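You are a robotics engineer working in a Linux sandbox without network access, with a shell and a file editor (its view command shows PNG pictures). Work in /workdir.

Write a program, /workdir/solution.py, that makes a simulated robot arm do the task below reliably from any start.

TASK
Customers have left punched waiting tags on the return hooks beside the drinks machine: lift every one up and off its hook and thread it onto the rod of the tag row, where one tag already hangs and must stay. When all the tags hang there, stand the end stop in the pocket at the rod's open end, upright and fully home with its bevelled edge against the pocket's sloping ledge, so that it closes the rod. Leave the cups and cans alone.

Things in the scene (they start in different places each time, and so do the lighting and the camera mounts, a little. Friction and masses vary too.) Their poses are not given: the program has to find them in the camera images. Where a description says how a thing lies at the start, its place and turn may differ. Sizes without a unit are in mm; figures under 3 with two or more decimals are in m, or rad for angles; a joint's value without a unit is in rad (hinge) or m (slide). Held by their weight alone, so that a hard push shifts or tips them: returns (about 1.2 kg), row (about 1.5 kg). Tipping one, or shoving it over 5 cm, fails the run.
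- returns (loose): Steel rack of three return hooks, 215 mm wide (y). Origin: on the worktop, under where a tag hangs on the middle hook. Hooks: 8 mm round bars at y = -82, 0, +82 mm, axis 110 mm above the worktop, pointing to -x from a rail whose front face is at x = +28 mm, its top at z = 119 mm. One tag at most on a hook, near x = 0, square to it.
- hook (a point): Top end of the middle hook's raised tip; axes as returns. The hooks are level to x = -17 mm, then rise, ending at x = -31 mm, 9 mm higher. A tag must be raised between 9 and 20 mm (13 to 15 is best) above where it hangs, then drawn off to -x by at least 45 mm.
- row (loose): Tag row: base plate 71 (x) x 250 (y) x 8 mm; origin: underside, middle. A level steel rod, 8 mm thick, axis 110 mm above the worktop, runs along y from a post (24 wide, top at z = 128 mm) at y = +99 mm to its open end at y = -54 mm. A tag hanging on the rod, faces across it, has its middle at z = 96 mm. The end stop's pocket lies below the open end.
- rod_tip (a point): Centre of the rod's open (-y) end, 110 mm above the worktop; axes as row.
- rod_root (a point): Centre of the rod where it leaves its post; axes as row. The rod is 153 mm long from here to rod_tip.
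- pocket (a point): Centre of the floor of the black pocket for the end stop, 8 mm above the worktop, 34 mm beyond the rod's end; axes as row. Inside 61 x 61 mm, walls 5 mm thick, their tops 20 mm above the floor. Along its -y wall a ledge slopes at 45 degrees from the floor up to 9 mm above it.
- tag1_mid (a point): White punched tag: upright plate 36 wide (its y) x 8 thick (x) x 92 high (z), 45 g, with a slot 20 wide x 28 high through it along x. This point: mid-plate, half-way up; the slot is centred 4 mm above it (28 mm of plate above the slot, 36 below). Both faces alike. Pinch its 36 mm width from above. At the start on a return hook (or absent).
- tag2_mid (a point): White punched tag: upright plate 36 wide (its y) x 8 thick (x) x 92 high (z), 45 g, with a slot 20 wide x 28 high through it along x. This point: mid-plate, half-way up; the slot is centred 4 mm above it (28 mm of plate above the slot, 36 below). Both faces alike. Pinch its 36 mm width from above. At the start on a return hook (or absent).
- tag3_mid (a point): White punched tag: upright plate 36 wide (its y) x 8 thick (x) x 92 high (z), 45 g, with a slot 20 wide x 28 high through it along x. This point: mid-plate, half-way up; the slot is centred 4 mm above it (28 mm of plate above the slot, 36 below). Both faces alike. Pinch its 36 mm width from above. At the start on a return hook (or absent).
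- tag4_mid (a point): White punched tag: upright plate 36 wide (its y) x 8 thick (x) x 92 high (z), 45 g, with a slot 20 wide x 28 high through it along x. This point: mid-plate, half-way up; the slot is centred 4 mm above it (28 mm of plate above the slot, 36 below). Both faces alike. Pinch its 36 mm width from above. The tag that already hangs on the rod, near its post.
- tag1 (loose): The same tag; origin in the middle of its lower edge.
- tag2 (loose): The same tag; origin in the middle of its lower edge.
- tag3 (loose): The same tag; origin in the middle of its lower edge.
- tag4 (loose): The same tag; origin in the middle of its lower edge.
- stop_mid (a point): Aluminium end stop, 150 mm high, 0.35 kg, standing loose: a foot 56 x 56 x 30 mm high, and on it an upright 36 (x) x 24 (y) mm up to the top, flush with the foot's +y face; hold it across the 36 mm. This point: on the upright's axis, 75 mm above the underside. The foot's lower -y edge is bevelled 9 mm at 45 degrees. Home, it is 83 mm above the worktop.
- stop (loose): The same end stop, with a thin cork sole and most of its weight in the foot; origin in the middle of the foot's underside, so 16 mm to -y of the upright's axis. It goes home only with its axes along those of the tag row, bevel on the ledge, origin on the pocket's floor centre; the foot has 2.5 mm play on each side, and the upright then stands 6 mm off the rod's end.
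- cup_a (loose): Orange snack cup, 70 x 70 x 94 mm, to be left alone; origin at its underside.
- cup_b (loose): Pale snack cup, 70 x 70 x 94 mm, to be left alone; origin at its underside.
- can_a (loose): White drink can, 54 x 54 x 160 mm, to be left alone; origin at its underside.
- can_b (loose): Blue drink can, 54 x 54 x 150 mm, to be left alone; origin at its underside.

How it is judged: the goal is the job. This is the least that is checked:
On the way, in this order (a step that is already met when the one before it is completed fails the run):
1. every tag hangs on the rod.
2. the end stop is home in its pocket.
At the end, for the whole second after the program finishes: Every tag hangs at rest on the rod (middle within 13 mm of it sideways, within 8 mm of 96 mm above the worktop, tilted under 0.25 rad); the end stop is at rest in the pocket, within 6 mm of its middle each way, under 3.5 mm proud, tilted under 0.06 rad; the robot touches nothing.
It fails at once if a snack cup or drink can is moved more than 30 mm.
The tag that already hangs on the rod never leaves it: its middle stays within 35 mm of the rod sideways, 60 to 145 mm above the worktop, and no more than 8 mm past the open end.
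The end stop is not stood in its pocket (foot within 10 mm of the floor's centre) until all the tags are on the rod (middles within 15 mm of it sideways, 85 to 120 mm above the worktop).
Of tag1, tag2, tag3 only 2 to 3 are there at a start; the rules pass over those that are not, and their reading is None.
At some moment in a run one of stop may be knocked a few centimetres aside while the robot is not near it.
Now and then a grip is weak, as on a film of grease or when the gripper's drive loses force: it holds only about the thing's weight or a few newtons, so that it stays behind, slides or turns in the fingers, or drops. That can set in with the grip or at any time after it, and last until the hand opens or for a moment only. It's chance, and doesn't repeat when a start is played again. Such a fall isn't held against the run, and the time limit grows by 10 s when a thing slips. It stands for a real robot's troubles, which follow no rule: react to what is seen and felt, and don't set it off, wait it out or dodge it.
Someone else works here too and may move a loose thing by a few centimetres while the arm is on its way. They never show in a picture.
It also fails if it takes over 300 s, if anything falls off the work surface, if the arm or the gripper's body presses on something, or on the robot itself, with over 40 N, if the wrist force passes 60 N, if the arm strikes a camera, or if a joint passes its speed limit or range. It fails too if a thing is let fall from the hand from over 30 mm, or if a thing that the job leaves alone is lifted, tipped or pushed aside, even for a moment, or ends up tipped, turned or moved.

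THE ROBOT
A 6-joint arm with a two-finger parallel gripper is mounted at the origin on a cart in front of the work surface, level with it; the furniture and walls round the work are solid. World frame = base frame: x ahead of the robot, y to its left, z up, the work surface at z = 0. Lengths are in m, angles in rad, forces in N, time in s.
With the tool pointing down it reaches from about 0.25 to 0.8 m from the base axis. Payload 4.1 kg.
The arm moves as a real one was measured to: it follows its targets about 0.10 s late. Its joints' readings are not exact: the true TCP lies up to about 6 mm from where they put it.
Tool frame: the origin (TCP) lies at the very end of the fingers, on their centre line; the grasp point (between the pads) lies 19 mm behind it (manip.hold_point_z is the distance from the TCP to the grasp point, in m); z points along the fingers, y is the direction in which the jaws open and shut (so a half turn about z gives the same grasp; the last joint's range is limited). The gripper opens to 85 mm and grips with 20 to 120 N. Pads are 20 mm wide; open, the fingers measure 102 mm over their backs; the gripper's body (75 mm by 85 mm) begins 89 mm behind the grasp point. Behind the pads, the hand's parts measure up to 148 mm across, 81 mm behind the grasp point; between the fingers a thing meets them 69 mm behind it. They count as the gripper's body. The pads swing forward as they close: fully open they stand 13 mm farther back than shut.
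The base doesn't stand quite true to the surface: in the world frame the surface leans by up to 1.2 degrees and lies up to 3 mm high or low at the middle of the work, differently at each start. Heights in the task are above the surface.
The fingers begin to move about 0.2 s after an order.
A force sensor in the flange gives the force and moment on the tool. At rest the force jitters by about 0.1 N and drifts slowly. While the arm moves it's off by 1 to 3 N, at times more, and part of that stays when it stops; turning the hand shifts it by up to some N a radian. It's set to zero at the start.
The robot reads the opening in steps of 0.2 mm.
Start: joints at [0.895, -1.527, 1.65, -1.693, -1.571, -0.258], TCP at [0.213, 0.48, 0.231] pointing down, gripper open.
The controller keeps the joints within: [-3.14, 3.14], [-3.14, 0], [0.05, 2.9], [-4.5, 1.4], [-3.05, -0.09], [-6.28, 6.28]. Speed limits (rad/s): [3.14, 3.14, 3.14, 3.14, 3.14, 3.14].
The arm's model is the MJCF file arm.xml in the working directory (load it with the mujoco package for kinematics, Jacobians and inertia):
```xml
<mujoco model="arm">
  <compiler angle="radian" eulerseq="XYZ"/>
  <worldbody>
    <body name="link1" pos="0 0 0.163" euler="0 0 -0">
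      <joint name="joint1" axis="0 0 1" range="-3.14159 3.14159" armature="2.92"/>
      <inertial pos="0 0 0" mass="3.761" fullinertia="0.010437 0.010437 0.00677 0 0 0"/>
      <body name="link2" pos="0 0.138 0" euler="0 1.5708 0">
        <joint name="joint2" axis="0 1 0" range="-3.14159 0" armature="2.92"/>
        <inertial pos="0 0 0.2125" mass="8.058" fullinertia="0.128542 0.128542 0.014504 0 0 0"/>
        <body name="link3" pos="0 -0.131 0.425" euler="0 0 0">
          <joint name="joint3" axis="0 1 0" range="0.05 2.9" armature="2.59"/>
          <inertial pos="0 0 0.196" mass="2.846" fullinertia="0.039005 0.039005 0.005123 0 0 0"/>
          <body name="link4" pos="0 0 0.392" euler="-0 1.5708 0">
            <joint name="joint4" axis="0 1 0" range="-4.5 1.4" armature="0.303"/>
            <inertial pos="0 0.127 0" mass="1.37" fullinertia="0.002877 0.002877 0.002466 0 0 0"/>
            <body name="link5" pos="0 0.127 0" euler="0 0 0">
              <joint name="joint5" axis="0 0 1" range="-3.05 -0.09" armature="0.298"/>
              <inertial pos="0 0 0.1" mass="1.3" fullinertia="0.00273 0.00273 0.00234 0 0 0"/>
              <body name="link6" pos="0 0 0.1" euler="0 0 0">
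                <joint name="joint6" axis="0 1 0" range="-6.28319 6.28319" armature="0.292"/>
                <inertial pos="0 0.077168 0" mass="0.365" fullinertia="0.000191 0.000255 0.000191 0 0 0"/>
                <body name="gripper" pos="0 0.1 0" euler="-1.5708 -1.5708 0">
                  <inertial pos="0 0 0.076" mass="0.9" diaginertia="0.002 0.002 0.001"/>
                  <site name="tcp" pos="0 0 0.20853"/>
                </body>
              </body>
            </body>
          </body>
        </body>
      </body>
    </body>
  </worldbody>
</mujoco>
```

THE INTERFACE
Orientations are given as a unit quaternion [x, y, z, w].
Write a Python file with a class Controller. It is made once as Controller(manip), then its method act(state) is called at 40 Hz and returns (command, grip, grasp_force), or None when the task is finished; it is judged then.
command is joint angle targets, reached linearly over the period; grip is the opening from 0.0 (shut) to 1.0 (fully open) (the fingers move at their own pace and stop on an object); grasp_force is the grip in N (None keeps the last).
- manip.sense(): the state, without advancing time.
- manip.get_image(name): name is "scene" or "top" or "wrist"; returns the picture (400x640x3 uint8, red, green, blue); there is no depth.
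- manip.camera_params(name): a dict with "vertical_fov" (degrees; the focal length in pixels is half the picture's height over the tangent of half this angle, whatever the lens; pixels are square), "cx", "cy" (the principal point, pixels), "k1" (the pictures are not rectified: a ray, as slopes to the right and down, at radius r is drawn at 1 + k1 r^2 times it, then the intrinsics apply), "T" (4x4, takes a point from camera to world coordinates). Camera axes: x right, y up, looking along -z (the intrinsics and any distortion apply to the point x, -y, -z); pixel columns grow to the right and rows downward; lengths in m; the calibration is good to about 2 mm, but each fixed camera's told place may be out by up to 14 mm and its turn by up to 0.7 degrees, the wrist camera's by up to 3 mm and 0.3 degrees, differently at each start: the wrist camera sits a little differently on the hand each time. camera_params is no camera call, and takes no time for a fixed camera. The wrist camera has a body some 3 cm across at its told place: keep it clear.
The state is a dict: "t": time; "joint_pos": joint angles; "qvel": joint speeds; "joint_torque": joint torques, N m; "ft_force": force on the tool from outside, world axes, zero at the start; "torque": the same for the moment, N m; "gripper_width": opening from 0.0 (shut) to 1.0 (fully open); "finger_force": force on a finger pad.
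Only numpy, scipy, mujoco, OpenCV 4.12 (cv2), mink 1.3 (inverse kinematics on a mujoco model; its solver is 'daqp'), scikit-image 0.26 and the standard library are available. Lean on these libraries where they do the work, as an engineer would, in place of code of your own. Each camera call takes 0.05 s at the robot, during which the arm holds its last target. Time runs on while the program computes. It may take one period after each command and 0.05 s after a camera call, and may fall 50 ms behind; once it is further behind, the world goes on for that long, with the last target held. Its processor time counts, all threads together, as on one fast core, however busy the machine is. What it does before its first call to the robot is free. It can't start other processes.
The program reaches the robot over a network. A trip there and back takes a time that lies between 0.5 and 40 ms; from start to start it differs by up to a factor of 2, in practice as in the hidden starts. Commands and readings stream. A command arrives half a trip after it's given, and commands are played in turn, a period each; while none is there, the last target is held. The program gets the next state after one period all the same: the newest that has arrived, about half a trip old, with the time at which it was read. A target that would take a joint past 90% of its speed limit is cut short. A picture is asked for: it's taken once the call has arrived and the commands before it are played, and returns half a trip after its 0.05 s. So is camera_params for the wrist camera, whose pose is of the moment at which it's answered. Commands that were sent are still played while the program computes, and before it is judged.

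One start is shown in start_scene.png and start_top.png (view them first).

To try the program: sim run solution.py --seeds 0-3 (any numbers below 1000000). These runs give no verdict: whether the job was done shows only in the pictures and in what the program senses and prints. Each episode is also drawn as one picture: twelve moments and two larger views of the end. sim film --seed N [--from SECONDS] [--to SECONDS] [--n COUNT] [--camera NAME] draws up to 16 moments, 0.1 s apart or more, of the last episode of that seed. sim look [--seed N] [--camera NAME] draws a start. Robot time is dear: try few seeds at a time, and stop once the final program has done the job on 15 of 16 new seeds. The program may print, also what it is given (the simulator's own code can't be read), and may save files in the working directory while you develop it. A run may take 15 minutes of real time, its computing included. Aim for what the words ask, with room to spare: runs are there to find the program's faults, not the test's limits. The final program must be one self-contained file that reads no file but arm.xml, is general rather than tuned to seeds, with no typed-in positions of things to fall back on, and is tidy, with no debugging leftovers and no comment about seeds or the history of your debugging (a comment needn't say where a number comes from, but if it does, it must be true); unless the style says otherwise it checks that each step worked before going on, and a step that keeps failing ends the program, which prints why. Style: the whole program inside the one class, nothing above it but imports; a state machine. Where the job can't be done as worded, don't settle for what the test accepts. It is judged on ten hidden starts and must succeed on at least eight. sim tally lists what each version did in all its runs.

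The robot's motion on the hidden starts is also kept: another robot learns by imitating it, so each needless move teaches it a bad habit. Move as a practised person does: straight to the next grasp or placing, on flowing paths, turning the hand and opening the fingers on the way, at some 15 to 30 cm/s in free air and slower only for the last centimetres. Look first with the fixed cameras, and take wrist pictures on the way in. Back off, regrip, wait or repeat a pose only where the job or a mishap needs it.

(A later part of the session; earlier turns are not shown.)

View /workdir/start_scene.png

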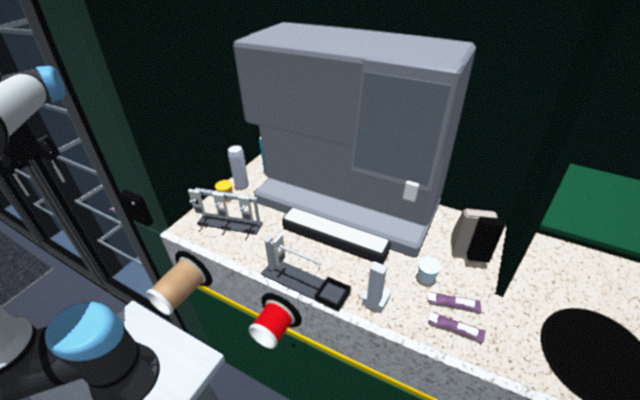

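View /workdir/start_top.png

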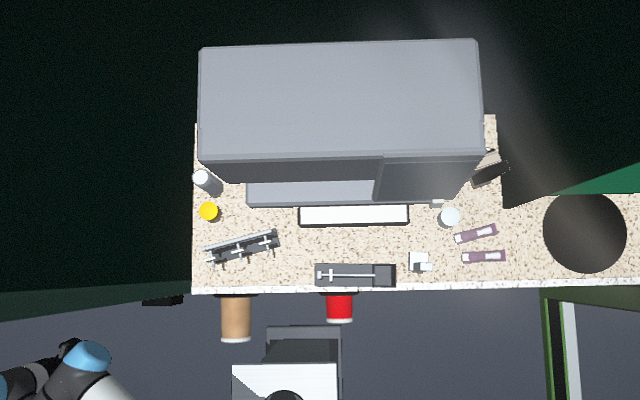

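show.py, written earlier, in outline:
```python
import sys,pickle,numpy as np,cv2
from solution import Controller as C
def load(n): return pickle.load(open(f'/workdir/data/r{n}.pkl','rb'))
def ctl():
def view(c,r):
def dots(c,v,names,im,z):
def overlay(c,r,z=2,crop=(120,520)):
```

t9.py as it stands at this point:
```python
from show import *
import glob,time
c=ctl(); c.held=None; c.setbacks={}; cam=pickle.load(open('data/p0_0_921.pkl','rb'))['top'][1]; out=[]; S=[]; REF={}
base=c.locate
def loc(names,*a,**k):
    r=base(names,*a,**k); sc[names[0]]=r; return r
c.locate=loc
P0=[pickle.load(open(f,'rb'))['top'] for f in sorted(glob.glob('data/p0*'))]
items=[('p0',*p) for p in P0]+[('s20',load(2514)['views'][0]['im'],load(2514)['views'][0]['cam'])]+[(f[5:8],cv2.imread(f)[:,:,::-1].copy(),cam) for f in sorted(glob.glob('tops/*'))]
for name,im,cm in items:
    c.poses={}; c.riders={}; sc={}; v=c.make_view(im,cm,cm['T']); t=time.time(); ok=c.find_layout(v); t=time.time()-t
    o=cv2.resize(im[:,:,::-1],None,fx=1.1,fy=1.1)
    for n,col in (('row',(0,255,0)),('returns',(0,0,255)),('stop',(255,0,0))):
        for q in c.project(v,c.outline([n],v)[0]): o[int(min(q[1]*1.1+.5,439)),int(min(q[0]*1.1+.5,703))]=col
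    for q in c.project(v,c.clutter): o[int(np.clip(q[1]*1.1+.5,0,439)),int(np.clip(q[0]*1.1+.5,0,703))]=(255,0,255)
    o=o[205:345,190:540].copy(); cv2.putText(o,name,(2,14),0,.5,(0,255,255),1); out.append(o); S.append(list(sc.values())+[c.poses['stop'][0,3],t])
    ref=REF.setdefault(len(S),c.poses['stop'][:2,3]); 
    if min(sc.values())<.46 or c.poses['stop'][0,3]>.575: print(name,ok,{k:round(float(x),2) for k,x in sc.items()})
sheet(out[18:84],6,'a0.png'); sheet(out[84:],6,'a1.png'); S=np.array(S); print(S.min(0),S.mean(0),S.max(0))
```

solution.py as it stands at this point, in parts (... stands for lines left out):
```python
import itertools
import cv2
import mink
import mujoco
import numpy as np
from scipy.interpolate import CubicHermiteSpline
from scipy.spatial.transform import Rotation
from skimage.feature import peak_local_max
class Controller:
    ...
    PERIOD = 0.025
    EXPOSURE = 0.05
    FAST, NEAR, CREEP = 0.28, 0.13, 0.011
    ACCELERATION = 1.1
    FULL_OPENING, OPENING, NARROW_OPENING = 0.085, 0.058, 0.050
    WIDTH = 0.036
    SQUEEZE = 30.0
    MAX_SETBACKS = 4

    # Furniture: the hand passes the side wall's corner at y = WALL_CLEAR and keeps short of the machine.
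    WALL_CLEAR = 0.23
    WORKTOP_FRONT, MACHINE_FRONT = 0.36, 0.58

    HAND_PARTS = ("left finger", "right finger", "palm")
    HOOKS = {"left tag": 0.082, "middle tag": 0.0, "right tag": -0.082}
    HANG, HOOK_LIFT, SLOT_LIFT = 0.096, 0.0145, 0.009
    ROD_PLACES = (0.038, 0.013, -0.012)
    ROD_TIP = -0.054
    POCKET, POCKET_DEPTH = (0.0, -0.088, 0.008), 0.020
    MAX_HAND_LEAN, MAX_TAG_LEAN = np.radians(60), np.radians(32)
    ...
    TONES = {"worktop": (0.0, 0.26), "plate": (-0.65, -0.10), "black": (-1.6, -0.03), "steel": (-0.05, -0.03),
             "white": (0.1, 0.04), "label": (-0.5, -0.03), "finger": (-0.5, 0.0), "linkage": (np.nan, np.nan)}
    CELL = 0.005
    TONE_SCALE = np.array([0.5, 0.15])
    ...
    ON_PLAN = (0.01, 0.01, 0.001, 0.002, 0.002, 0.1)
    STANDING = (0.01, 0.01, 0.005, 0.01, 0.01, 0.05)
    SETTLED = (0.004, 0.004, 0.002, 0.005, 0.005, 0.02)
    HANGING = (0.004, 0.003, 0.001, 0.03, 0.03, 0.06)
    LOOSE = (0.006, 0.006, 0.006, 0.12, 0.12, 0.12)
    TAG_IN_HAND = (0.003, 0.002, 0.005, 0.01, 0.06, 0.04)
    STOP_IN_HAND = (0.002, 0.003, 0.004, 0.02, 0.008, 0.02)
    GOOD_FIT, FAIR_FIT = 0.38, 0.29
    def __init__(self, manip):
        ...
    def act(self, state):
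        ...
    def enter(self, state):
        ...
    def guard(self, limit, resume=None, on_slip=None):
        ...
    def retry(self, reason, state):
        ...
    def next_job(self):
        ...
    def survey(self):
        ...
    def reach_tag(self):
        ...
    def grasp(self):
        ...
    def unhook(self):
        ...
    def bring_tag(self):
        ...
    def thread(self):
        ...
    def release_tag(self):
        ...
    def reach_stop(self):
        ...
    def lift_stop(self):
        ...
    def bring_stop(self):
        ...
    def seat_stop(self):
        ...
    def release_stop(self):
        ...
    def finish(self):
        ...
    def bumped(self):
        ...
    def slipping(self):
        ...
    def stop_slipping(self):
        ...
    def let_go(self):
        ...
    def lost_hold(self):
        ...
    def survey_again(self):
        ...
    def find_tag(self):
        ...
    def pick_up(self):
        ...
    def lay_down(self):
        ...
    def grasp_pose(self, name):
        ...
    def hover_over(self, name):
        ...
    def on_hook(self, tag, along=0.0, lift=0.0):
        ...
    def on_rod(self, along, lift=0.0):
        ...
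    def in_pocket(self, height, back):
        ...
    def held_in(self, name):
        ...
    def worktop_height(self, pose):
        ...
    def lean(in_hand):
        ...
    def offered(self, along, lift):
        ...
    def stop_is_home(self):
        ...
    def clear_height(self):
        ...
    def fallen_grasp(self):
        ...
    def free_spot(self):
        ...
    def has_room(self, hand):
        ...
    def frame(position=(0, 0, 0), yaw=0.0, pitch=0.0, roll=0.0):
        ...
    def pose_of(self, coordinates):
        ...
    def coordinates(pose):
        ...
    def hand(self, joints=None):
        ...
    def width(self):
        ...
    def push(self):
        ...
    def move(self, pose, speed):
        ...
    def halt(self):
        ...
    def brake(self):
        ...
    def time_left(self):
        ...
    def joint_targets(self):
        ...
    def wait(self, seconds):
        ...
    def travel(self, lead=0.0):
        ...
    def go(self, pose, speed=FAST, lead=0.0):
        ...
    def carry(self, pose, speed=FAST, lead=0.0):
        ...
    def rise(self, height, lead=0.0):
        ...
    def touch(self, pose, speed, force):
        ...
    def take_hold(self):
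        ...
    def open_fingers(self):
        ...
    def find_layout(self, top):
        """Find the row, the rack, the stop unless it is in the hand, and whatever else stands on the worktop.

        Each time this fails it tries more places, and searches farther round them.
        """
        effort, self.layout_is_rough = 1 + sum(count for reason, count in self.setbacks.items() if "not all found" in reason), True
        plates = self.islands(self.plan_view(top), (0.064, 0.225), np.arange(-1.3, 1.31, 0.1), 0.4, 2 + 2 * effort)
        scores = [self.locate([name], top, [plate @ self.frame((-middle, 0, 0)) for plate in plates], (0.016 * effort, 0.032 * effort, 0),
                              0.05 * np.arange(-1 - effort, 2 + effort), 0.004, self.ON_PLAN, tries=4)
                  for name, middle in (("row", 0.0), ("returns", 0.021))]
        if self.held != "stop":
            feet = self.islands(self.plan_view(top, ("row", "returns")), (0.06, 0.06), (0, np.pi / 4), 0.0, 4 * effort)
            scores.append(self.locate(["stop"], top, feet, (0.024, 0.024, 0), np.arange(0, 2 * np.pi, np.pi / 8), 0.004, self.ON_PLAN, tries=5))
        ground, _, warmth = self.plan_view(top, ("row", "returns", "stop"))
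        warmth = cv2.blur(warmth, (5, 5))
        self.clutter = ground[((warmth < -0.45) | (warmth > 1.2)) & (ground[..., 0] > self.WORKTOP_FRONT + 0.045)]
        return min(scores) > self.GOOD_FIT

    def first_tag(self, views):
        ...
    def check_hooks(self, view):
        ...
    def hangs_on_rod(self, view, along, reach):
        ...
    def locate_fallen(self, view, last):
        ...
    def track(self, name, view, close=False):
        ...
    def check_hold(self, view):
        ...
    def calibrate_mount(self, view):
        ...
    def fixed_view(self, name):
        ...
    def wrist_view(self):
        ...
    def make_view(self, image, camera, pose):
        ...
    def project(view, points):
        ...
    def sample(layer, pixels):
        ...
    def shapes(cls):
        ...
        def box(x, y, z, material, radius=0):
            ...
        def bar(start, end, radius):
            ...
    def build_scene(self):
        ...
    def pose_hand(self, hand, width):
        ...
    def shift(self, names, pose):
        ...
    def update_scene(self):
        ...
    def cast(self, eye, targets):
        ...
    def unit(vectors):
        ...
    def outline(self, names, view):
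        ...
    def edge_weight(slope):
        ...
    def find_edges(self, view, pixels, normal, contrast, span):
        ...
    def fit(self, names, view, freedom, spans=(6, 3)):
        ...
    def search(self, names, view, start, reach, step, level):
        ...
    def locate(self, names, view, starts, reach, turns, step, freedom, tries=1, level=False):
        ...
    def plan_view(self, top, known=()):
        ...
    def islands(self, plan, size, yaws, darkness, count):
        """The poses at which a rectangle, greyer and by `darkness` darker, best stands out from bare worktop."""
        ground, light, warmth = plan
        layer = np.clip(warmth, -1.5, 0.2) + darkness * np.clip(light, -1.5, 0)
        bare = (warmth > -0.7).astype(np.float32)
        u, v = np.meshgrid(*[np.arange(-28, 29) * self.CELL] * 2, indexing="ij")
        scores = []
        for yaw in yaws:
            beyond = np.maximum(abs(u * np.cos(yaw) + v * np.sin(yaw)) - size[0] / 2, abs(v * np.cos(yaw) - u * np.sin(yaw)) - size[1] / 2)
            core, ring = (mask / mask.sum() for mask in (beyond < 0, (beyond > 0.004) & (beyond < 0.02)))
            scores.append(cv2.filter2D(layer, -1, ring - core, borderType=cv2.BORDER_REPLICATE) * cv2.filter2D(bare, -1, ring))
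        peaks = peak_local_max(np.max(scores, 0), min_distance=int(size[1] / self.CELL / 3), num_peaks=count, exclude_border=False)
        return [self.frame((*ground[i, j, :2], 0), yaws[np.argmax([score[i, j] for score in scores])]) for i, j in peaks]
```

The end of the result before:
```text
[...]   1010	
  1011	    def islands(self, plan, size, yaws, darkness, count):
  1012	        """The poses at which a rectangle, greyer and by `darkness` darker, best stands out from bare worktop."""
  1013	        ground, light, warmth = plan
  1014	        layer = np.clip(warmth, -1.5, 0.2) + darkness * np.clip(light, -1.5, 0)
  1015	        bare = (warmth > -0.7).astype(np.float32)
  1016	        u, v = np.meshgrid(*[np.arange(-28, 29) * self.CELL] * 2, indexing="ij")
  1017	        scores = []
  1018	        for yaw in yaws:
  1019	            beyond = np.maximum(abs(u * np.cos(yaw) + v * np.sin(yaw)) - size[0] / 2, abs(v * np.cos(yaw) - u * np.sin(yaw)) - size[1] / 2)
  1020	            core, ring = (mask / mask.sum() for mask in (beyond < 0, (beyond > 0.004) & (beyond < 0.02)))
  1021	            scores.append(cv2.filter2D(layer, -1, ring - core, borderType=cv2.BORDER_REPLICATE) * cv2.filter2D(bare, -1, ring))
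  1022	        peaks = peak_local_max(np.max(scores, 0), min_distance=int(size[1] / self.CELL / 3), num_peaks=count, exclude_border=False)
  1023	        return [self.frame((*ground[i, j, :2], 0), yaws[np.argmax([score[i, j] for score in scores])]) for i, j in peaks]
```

```bash
cd /workdir && cat > t10.py <<'E'
from show import *
import glob,time
c=ctl(); c.held=None; c.setbacks={}; cam=pickle.load(open('data/p0_0_921.pkl','rb'))['top'][1]; out=[]
isl=c.islands
def I(plan,size,*a):
    r=isl(plan,size,*a); c.F=r; return r
c.islands=I
for name in sys.argv[1:]:
    im=cv2.imread(glob.glob(f'tops/{name}*')[0])[:,:,::-1].copy()
    c.poses={}; c.riders={}; v=c.make_view(im,cam,cam['T']); ok=c.find_layout(v)
    o=cv2.resize(im[:,:,::-1],None,fx=2,fy=2,interpolation=cv2.INTER_CUBIC)
    for q in c.project(v,c.outline(['stop'],v)[0]): o[int(q[1]*2+.5),int(q[0]*2+.5)]=(255,0,0)
    for k,f in enumerate(c.F):
        q=c.project(v,f[:3,3])*2; cv2.putText(o,str(k),(int(q[0])-5,int(q[1])+5),0,.6,(0,0,255),2)
    print(name,ok,c.poses['stop'][:3,3],[f[:2,3].round(2).tolist() for f in c.F])
    o=o[330:680,560:1180].copy(); cv2.putText(o,name,(2,24),0,.8,(0,255,255),2); out.append(o)
sheet(out,3,'a0.png')
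E
python3 t10.py 103 107 114 153 160 181 185 229 150
```

View /workdir/a0.png

```text
103 True [ 0.58 -0.69 -0.  ] [[0.44, -0.43], [0.59, -0.69], [0.54, -0.51], [0.62, 0.1]]
107 True [ 0.6  -0.71 -0.  ] [[0.57, -0.57], [0.4, -0.38], [0.6, -0.7], [0.56, 0.25]]
114 True [ 0.6  -0.71  0.  ] [[0.6, -0.7], [0.38, -0.4], [0.34, 0.23], [0.58, -0.57]]
153 True [ 0.44 -0.44 -0.  ] [[0.43, -0.45], [0.57, -0.53], [0.63, 0.11], [0.4, -0.61]]
160 True [ 0.4  -0.43  0.  ] [[0.4, -0.43], [0.58, -0.7], [0.61, 0.09], [0.64, -0.53]]
181 True [ 0.59 -0.71  0.  ] [[0.55, -0.53], [0.58, -0.7], [0.36, -0.31], [0.64, 0.09]]
185 False [ 0.6  -0.71 -0.  ] [[0.64, 0.08], [0.34, -0.0], [0.61, -0.7], [0.61, -0.55]]
229 True [ 0.38 -0.45  0.  ] [[0.6, -0.55], [0.63, 0.08], [0.38, -0.45], [0.34, -0.55]]
150 True [ 0.46 -0.43 -0.  ] [[0.6, -0.7], [0.46, -0.43], [0.64, -0.52], [0.63, 0.08]]
```

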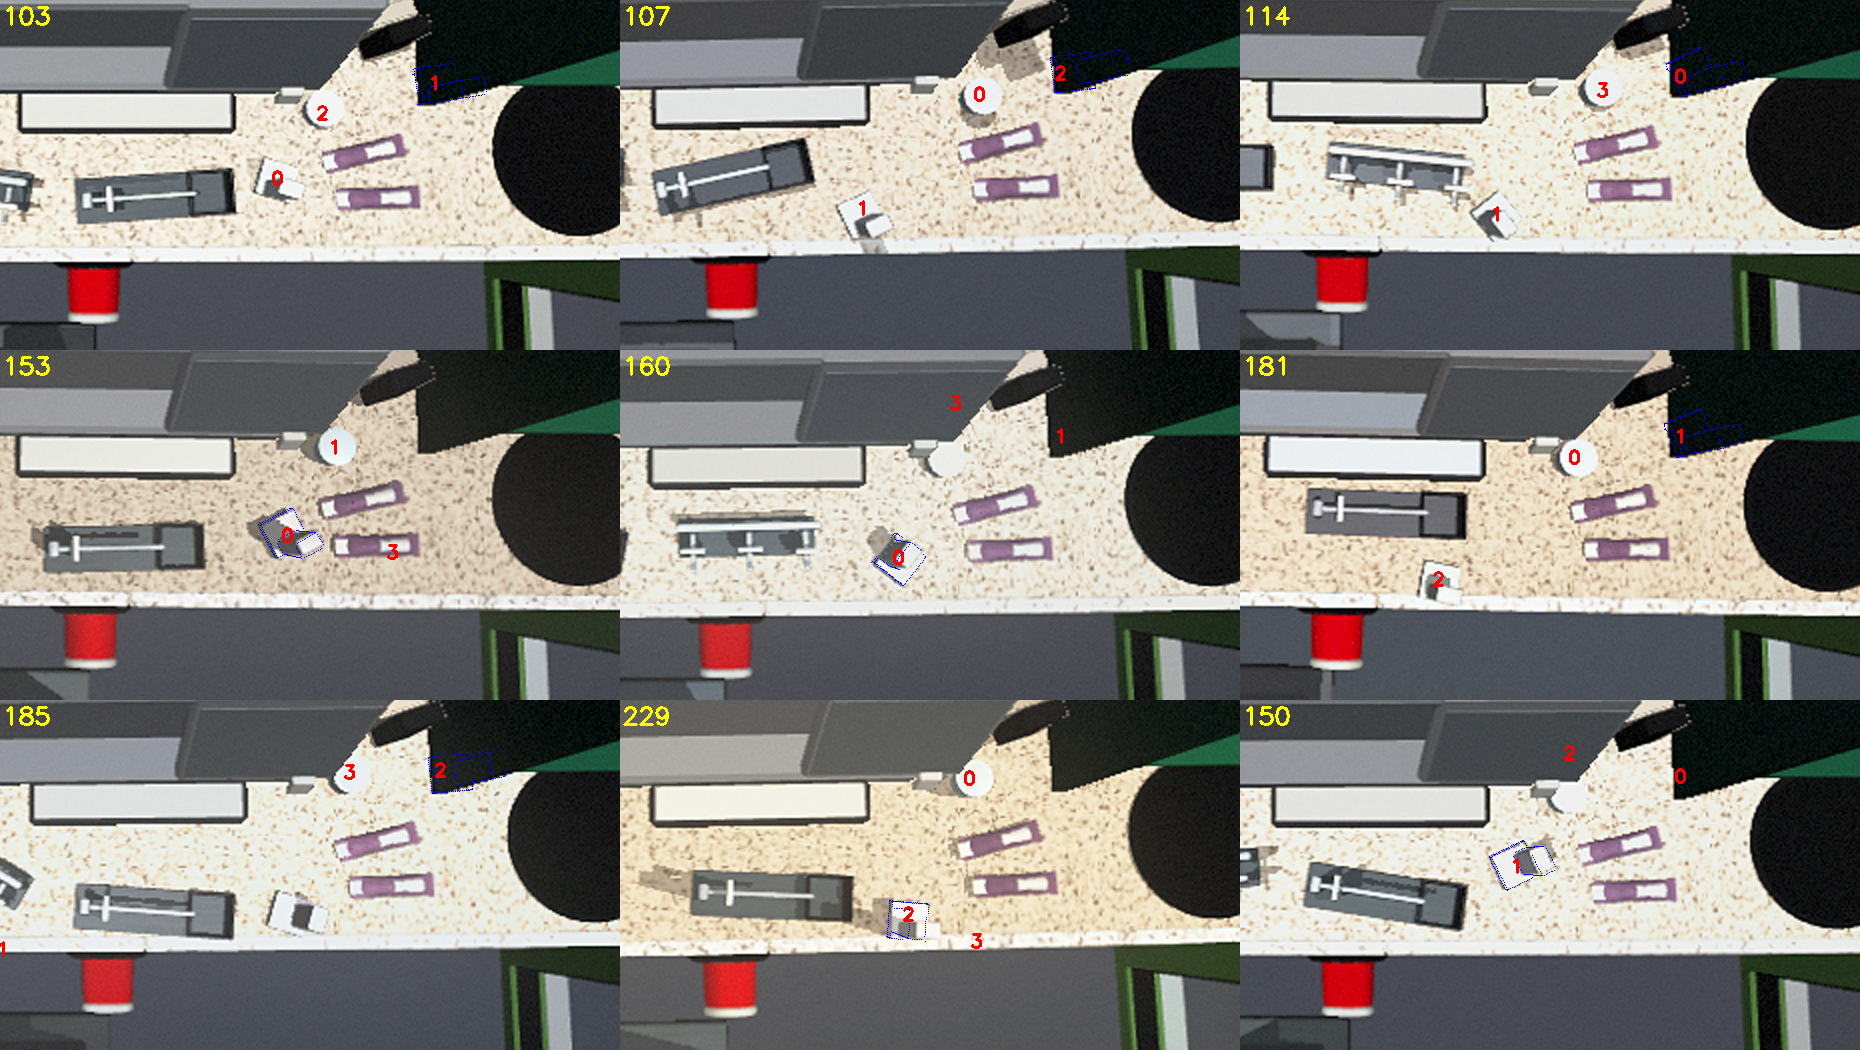

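```bash
cd /workdir && python3 - <<'E'
s=open('solution.py').read()
s=s.replace('''        peaks = peak_local_max(np.max(scores, 0), min_distance''','''        workable = (np.linalg.norm(ground, axis=2) < self.REACH) & (ground[..., 0] < self.MACHINE_FRONT)
        peaks = peak_local_max(np.max(scores, 0) * workable, min_distance''')
s=s.replace('''    WORKTOP_FRONT, MACHINE_FRONT = 0.36, 0.58
''','''    WORKTOP_FRONT, MACHINE_FRONT = 0.36, 0.58
    REACH = 0.8
''')
s=s.replace("(0, np.pi / 4), 0.0, 4 * effort)","(0, np.pi / 4), 0.3, 4 * effort)")
open('solution.py','w').write(s)
E
python3 t9.py; python3 t10.py 103 107 114 153 160 181 185 229 150
```

View /workdir/a0.png

```text
103 True {'row': 0.7, 'returns': 0.63, 'stop': 0.46}
107 True {'row': 0.56, 'returns': 0.62, 'stop': 0.45}
114 True {'row': 0.71, 'returns': 0.65, 'stop': 0.39}
153 True {'row': 0.61, 'returns': 0.61, 'stop': 0.45}
160 True {'row': 0.6, 'returns': 0.62, 'stop': 0.44}
177 True {'row': 0.44, 'returns': 0.45, 'stop': 0.62}
185 True {'row': 0.64, 'returns': 0.64, 'stop': 0.45}
197 True {'row': 0.52, 'returns': 0.41, 'stop': 0.53}
229 True {'row': 0.65, 'returns': 0.61, 'stop': 0.39}
[0.44 0.41 0.39 0.36 0.34] [0.64 0.62 0.58 0.43 0.37] [0.77 0.76 0.73 0.55 0.42]
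103 True [ 0.44 -0.43 -0.  ] [[0.44, -0.43], [0.54, -0.51], [0.53, -0.34], [0.54, -0.06]]
107 True [ 0.39 -0.38 -0.  ] [[0.57, -0.56], [0.38, -0.38], [0.56, 0.24], [0.48, 0.3]]
114 True [ 0.38 -0.4  -0.  ] [[0.38, -0.4], [0.34, 0.23], [0.34, 0.08], [0.57, -0.56]]
153 True [ 0.44 -0.44 -0.  ] [[0.43, -0.45], [0.57, -0.53], [0.4, -0.62], [0.5, -0.6]]
160 True [ 0.4  -0.43  0.  ] [[0.4, -0.43], [0.57, 0.3], [0.4, -0.64], [0.54, -0.51]]
181 True [ 0.36 -0.31 -0.  ] [[0.55, -0.53], [0.36, -0.31], [0.56, -0.07], [0.54, -0.36]]
185 True [ 0.39 -0.45 -0.  ] [[0.4, -0.45], [0.34, -0.0], [0.36, 0.3], [0.55, -0.36]]
229 True [ 0.38 -0.45  0.  ] [[0.38, -0.45], [0.34, -0.55], [0.34, -0.27], [0.56, -0.08]]
150 True [ 0.46 -0.43 -0.  ] [[0.47, -0.43], [0.57, 0.3], [0.53, 0.3], [0.49, 0.3]]
```

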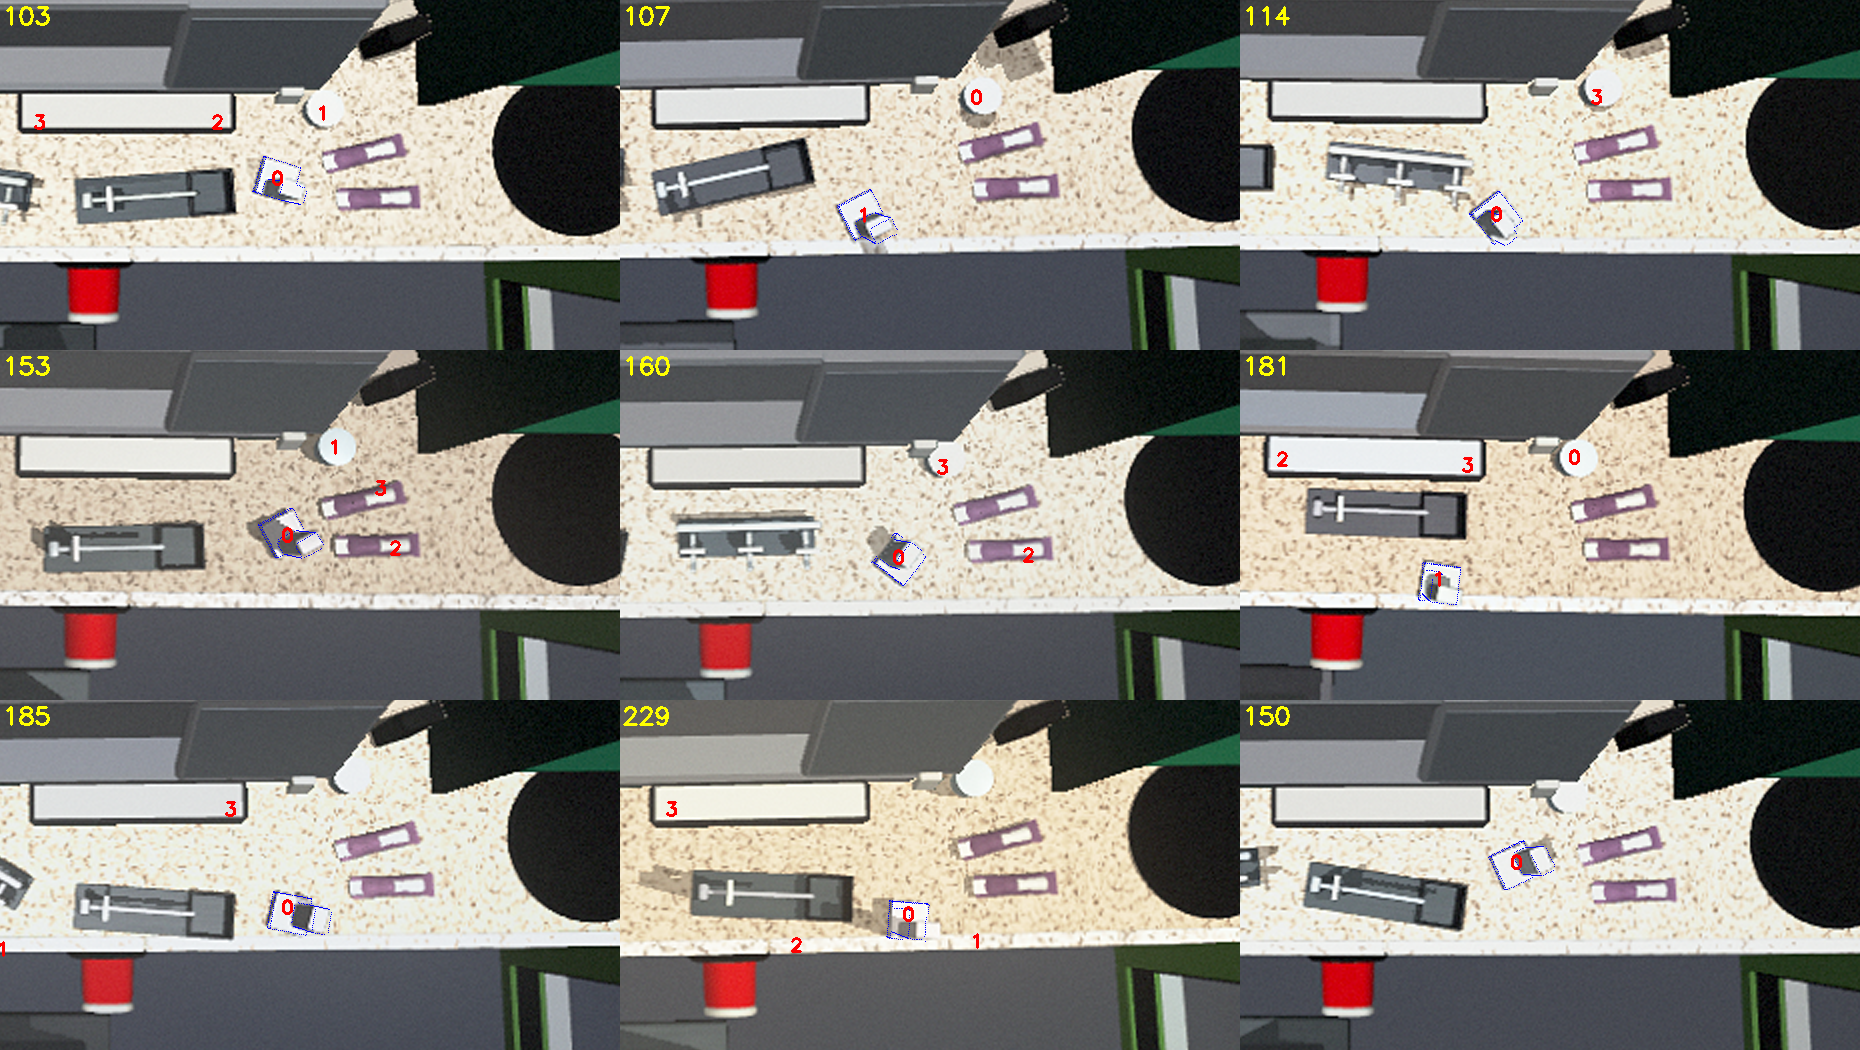

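```bash
cd /workdir && cat > t11.py <<'E'
from show import *
import glob,time
c=ctl(); c.held=None; c.setbacks={}; cam=pickle.load(open('data/p0_0_921.pkl','rb'))['top'][1]; out=[]; S=[]
isl=c.islands
def I(plan,size,*a):
    r=isl(plan,size,*a); c.F=r; return r
c.islands=I
P0=[pickle.load(open(f,'rb'))['top'] for f in sorted(glob.glob('data/p0*'))]
items=[('p0',*p) for p in P0]+[(f[5:8],cv2.imread(f)[:,:,::-1].copy(),cam) for f in sorted(glob.glob('tops/*'))]
for name,im,cm in items:
    c.poses={}; c.riders={}; v=c.make_view(im,cm,cm['T']); ok=c.find_layout(v); P=c.poses['stop'].copy()
    q=c.project(v,P[:3,3]).astype(int)
    o=cv2.resize(im[:,:,::-1],None,fx=2,fy=2,interpolation=cv2.INTER_CUBIC)
    for p in c.project(v,c.outline(['stop'],v)[0]): o[int(p[1]*2+.5),int(p[0]*2+.5)]=(255,0,0)
    o=o[q[1]*2-50:q[1]*2+50,q[0]*2-50:q[0]*2+60].copy(); cv2.putText(o,name,(2,14),0,.5,(0,0,255),1); out.append(o)
    sc=[(c.locate(['stop'],v,[f],(.024,.024,0),np.arange(0,2*np.pi,np.pi/8),.004,c.ON_PLAN,tries=3),np.linalg.norm(c.poses['stop'][:2,3]-P[:2,3])) for f in c.F]
    t=max([s for s,d in sc if d<.03],default=0); f=max([s for s,d in sc if d>.03],default=0); S.append((t,f))
    if t-f<.1: print(name,round(t,2),round(f,2))
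sheet(out,17,'a0.png'); print(np.array(S).max(0),np.array(S).min(0))
E
python3 t11.py
```

View /workdir/a0.png

```text
p0 0.6 0.52
p0 0.56 0.51
p0 0.61 0.56
p0 0.62 0.56
p0 0.52 0.48
p0 0.6 0.53
102 0.49 0.44
107 0.45 0.38
114 0.39 0.36
128 0.53 0.46
136 0.47 0.46
143 0.48 0.42
148 0.53 0.44
150 0.46 0.45
186 0.48 0.44
194 0.46 0.44
226 0.47 0.44
229 0.39 0.32
[0.73 0.56] [0.39 0.27]
```

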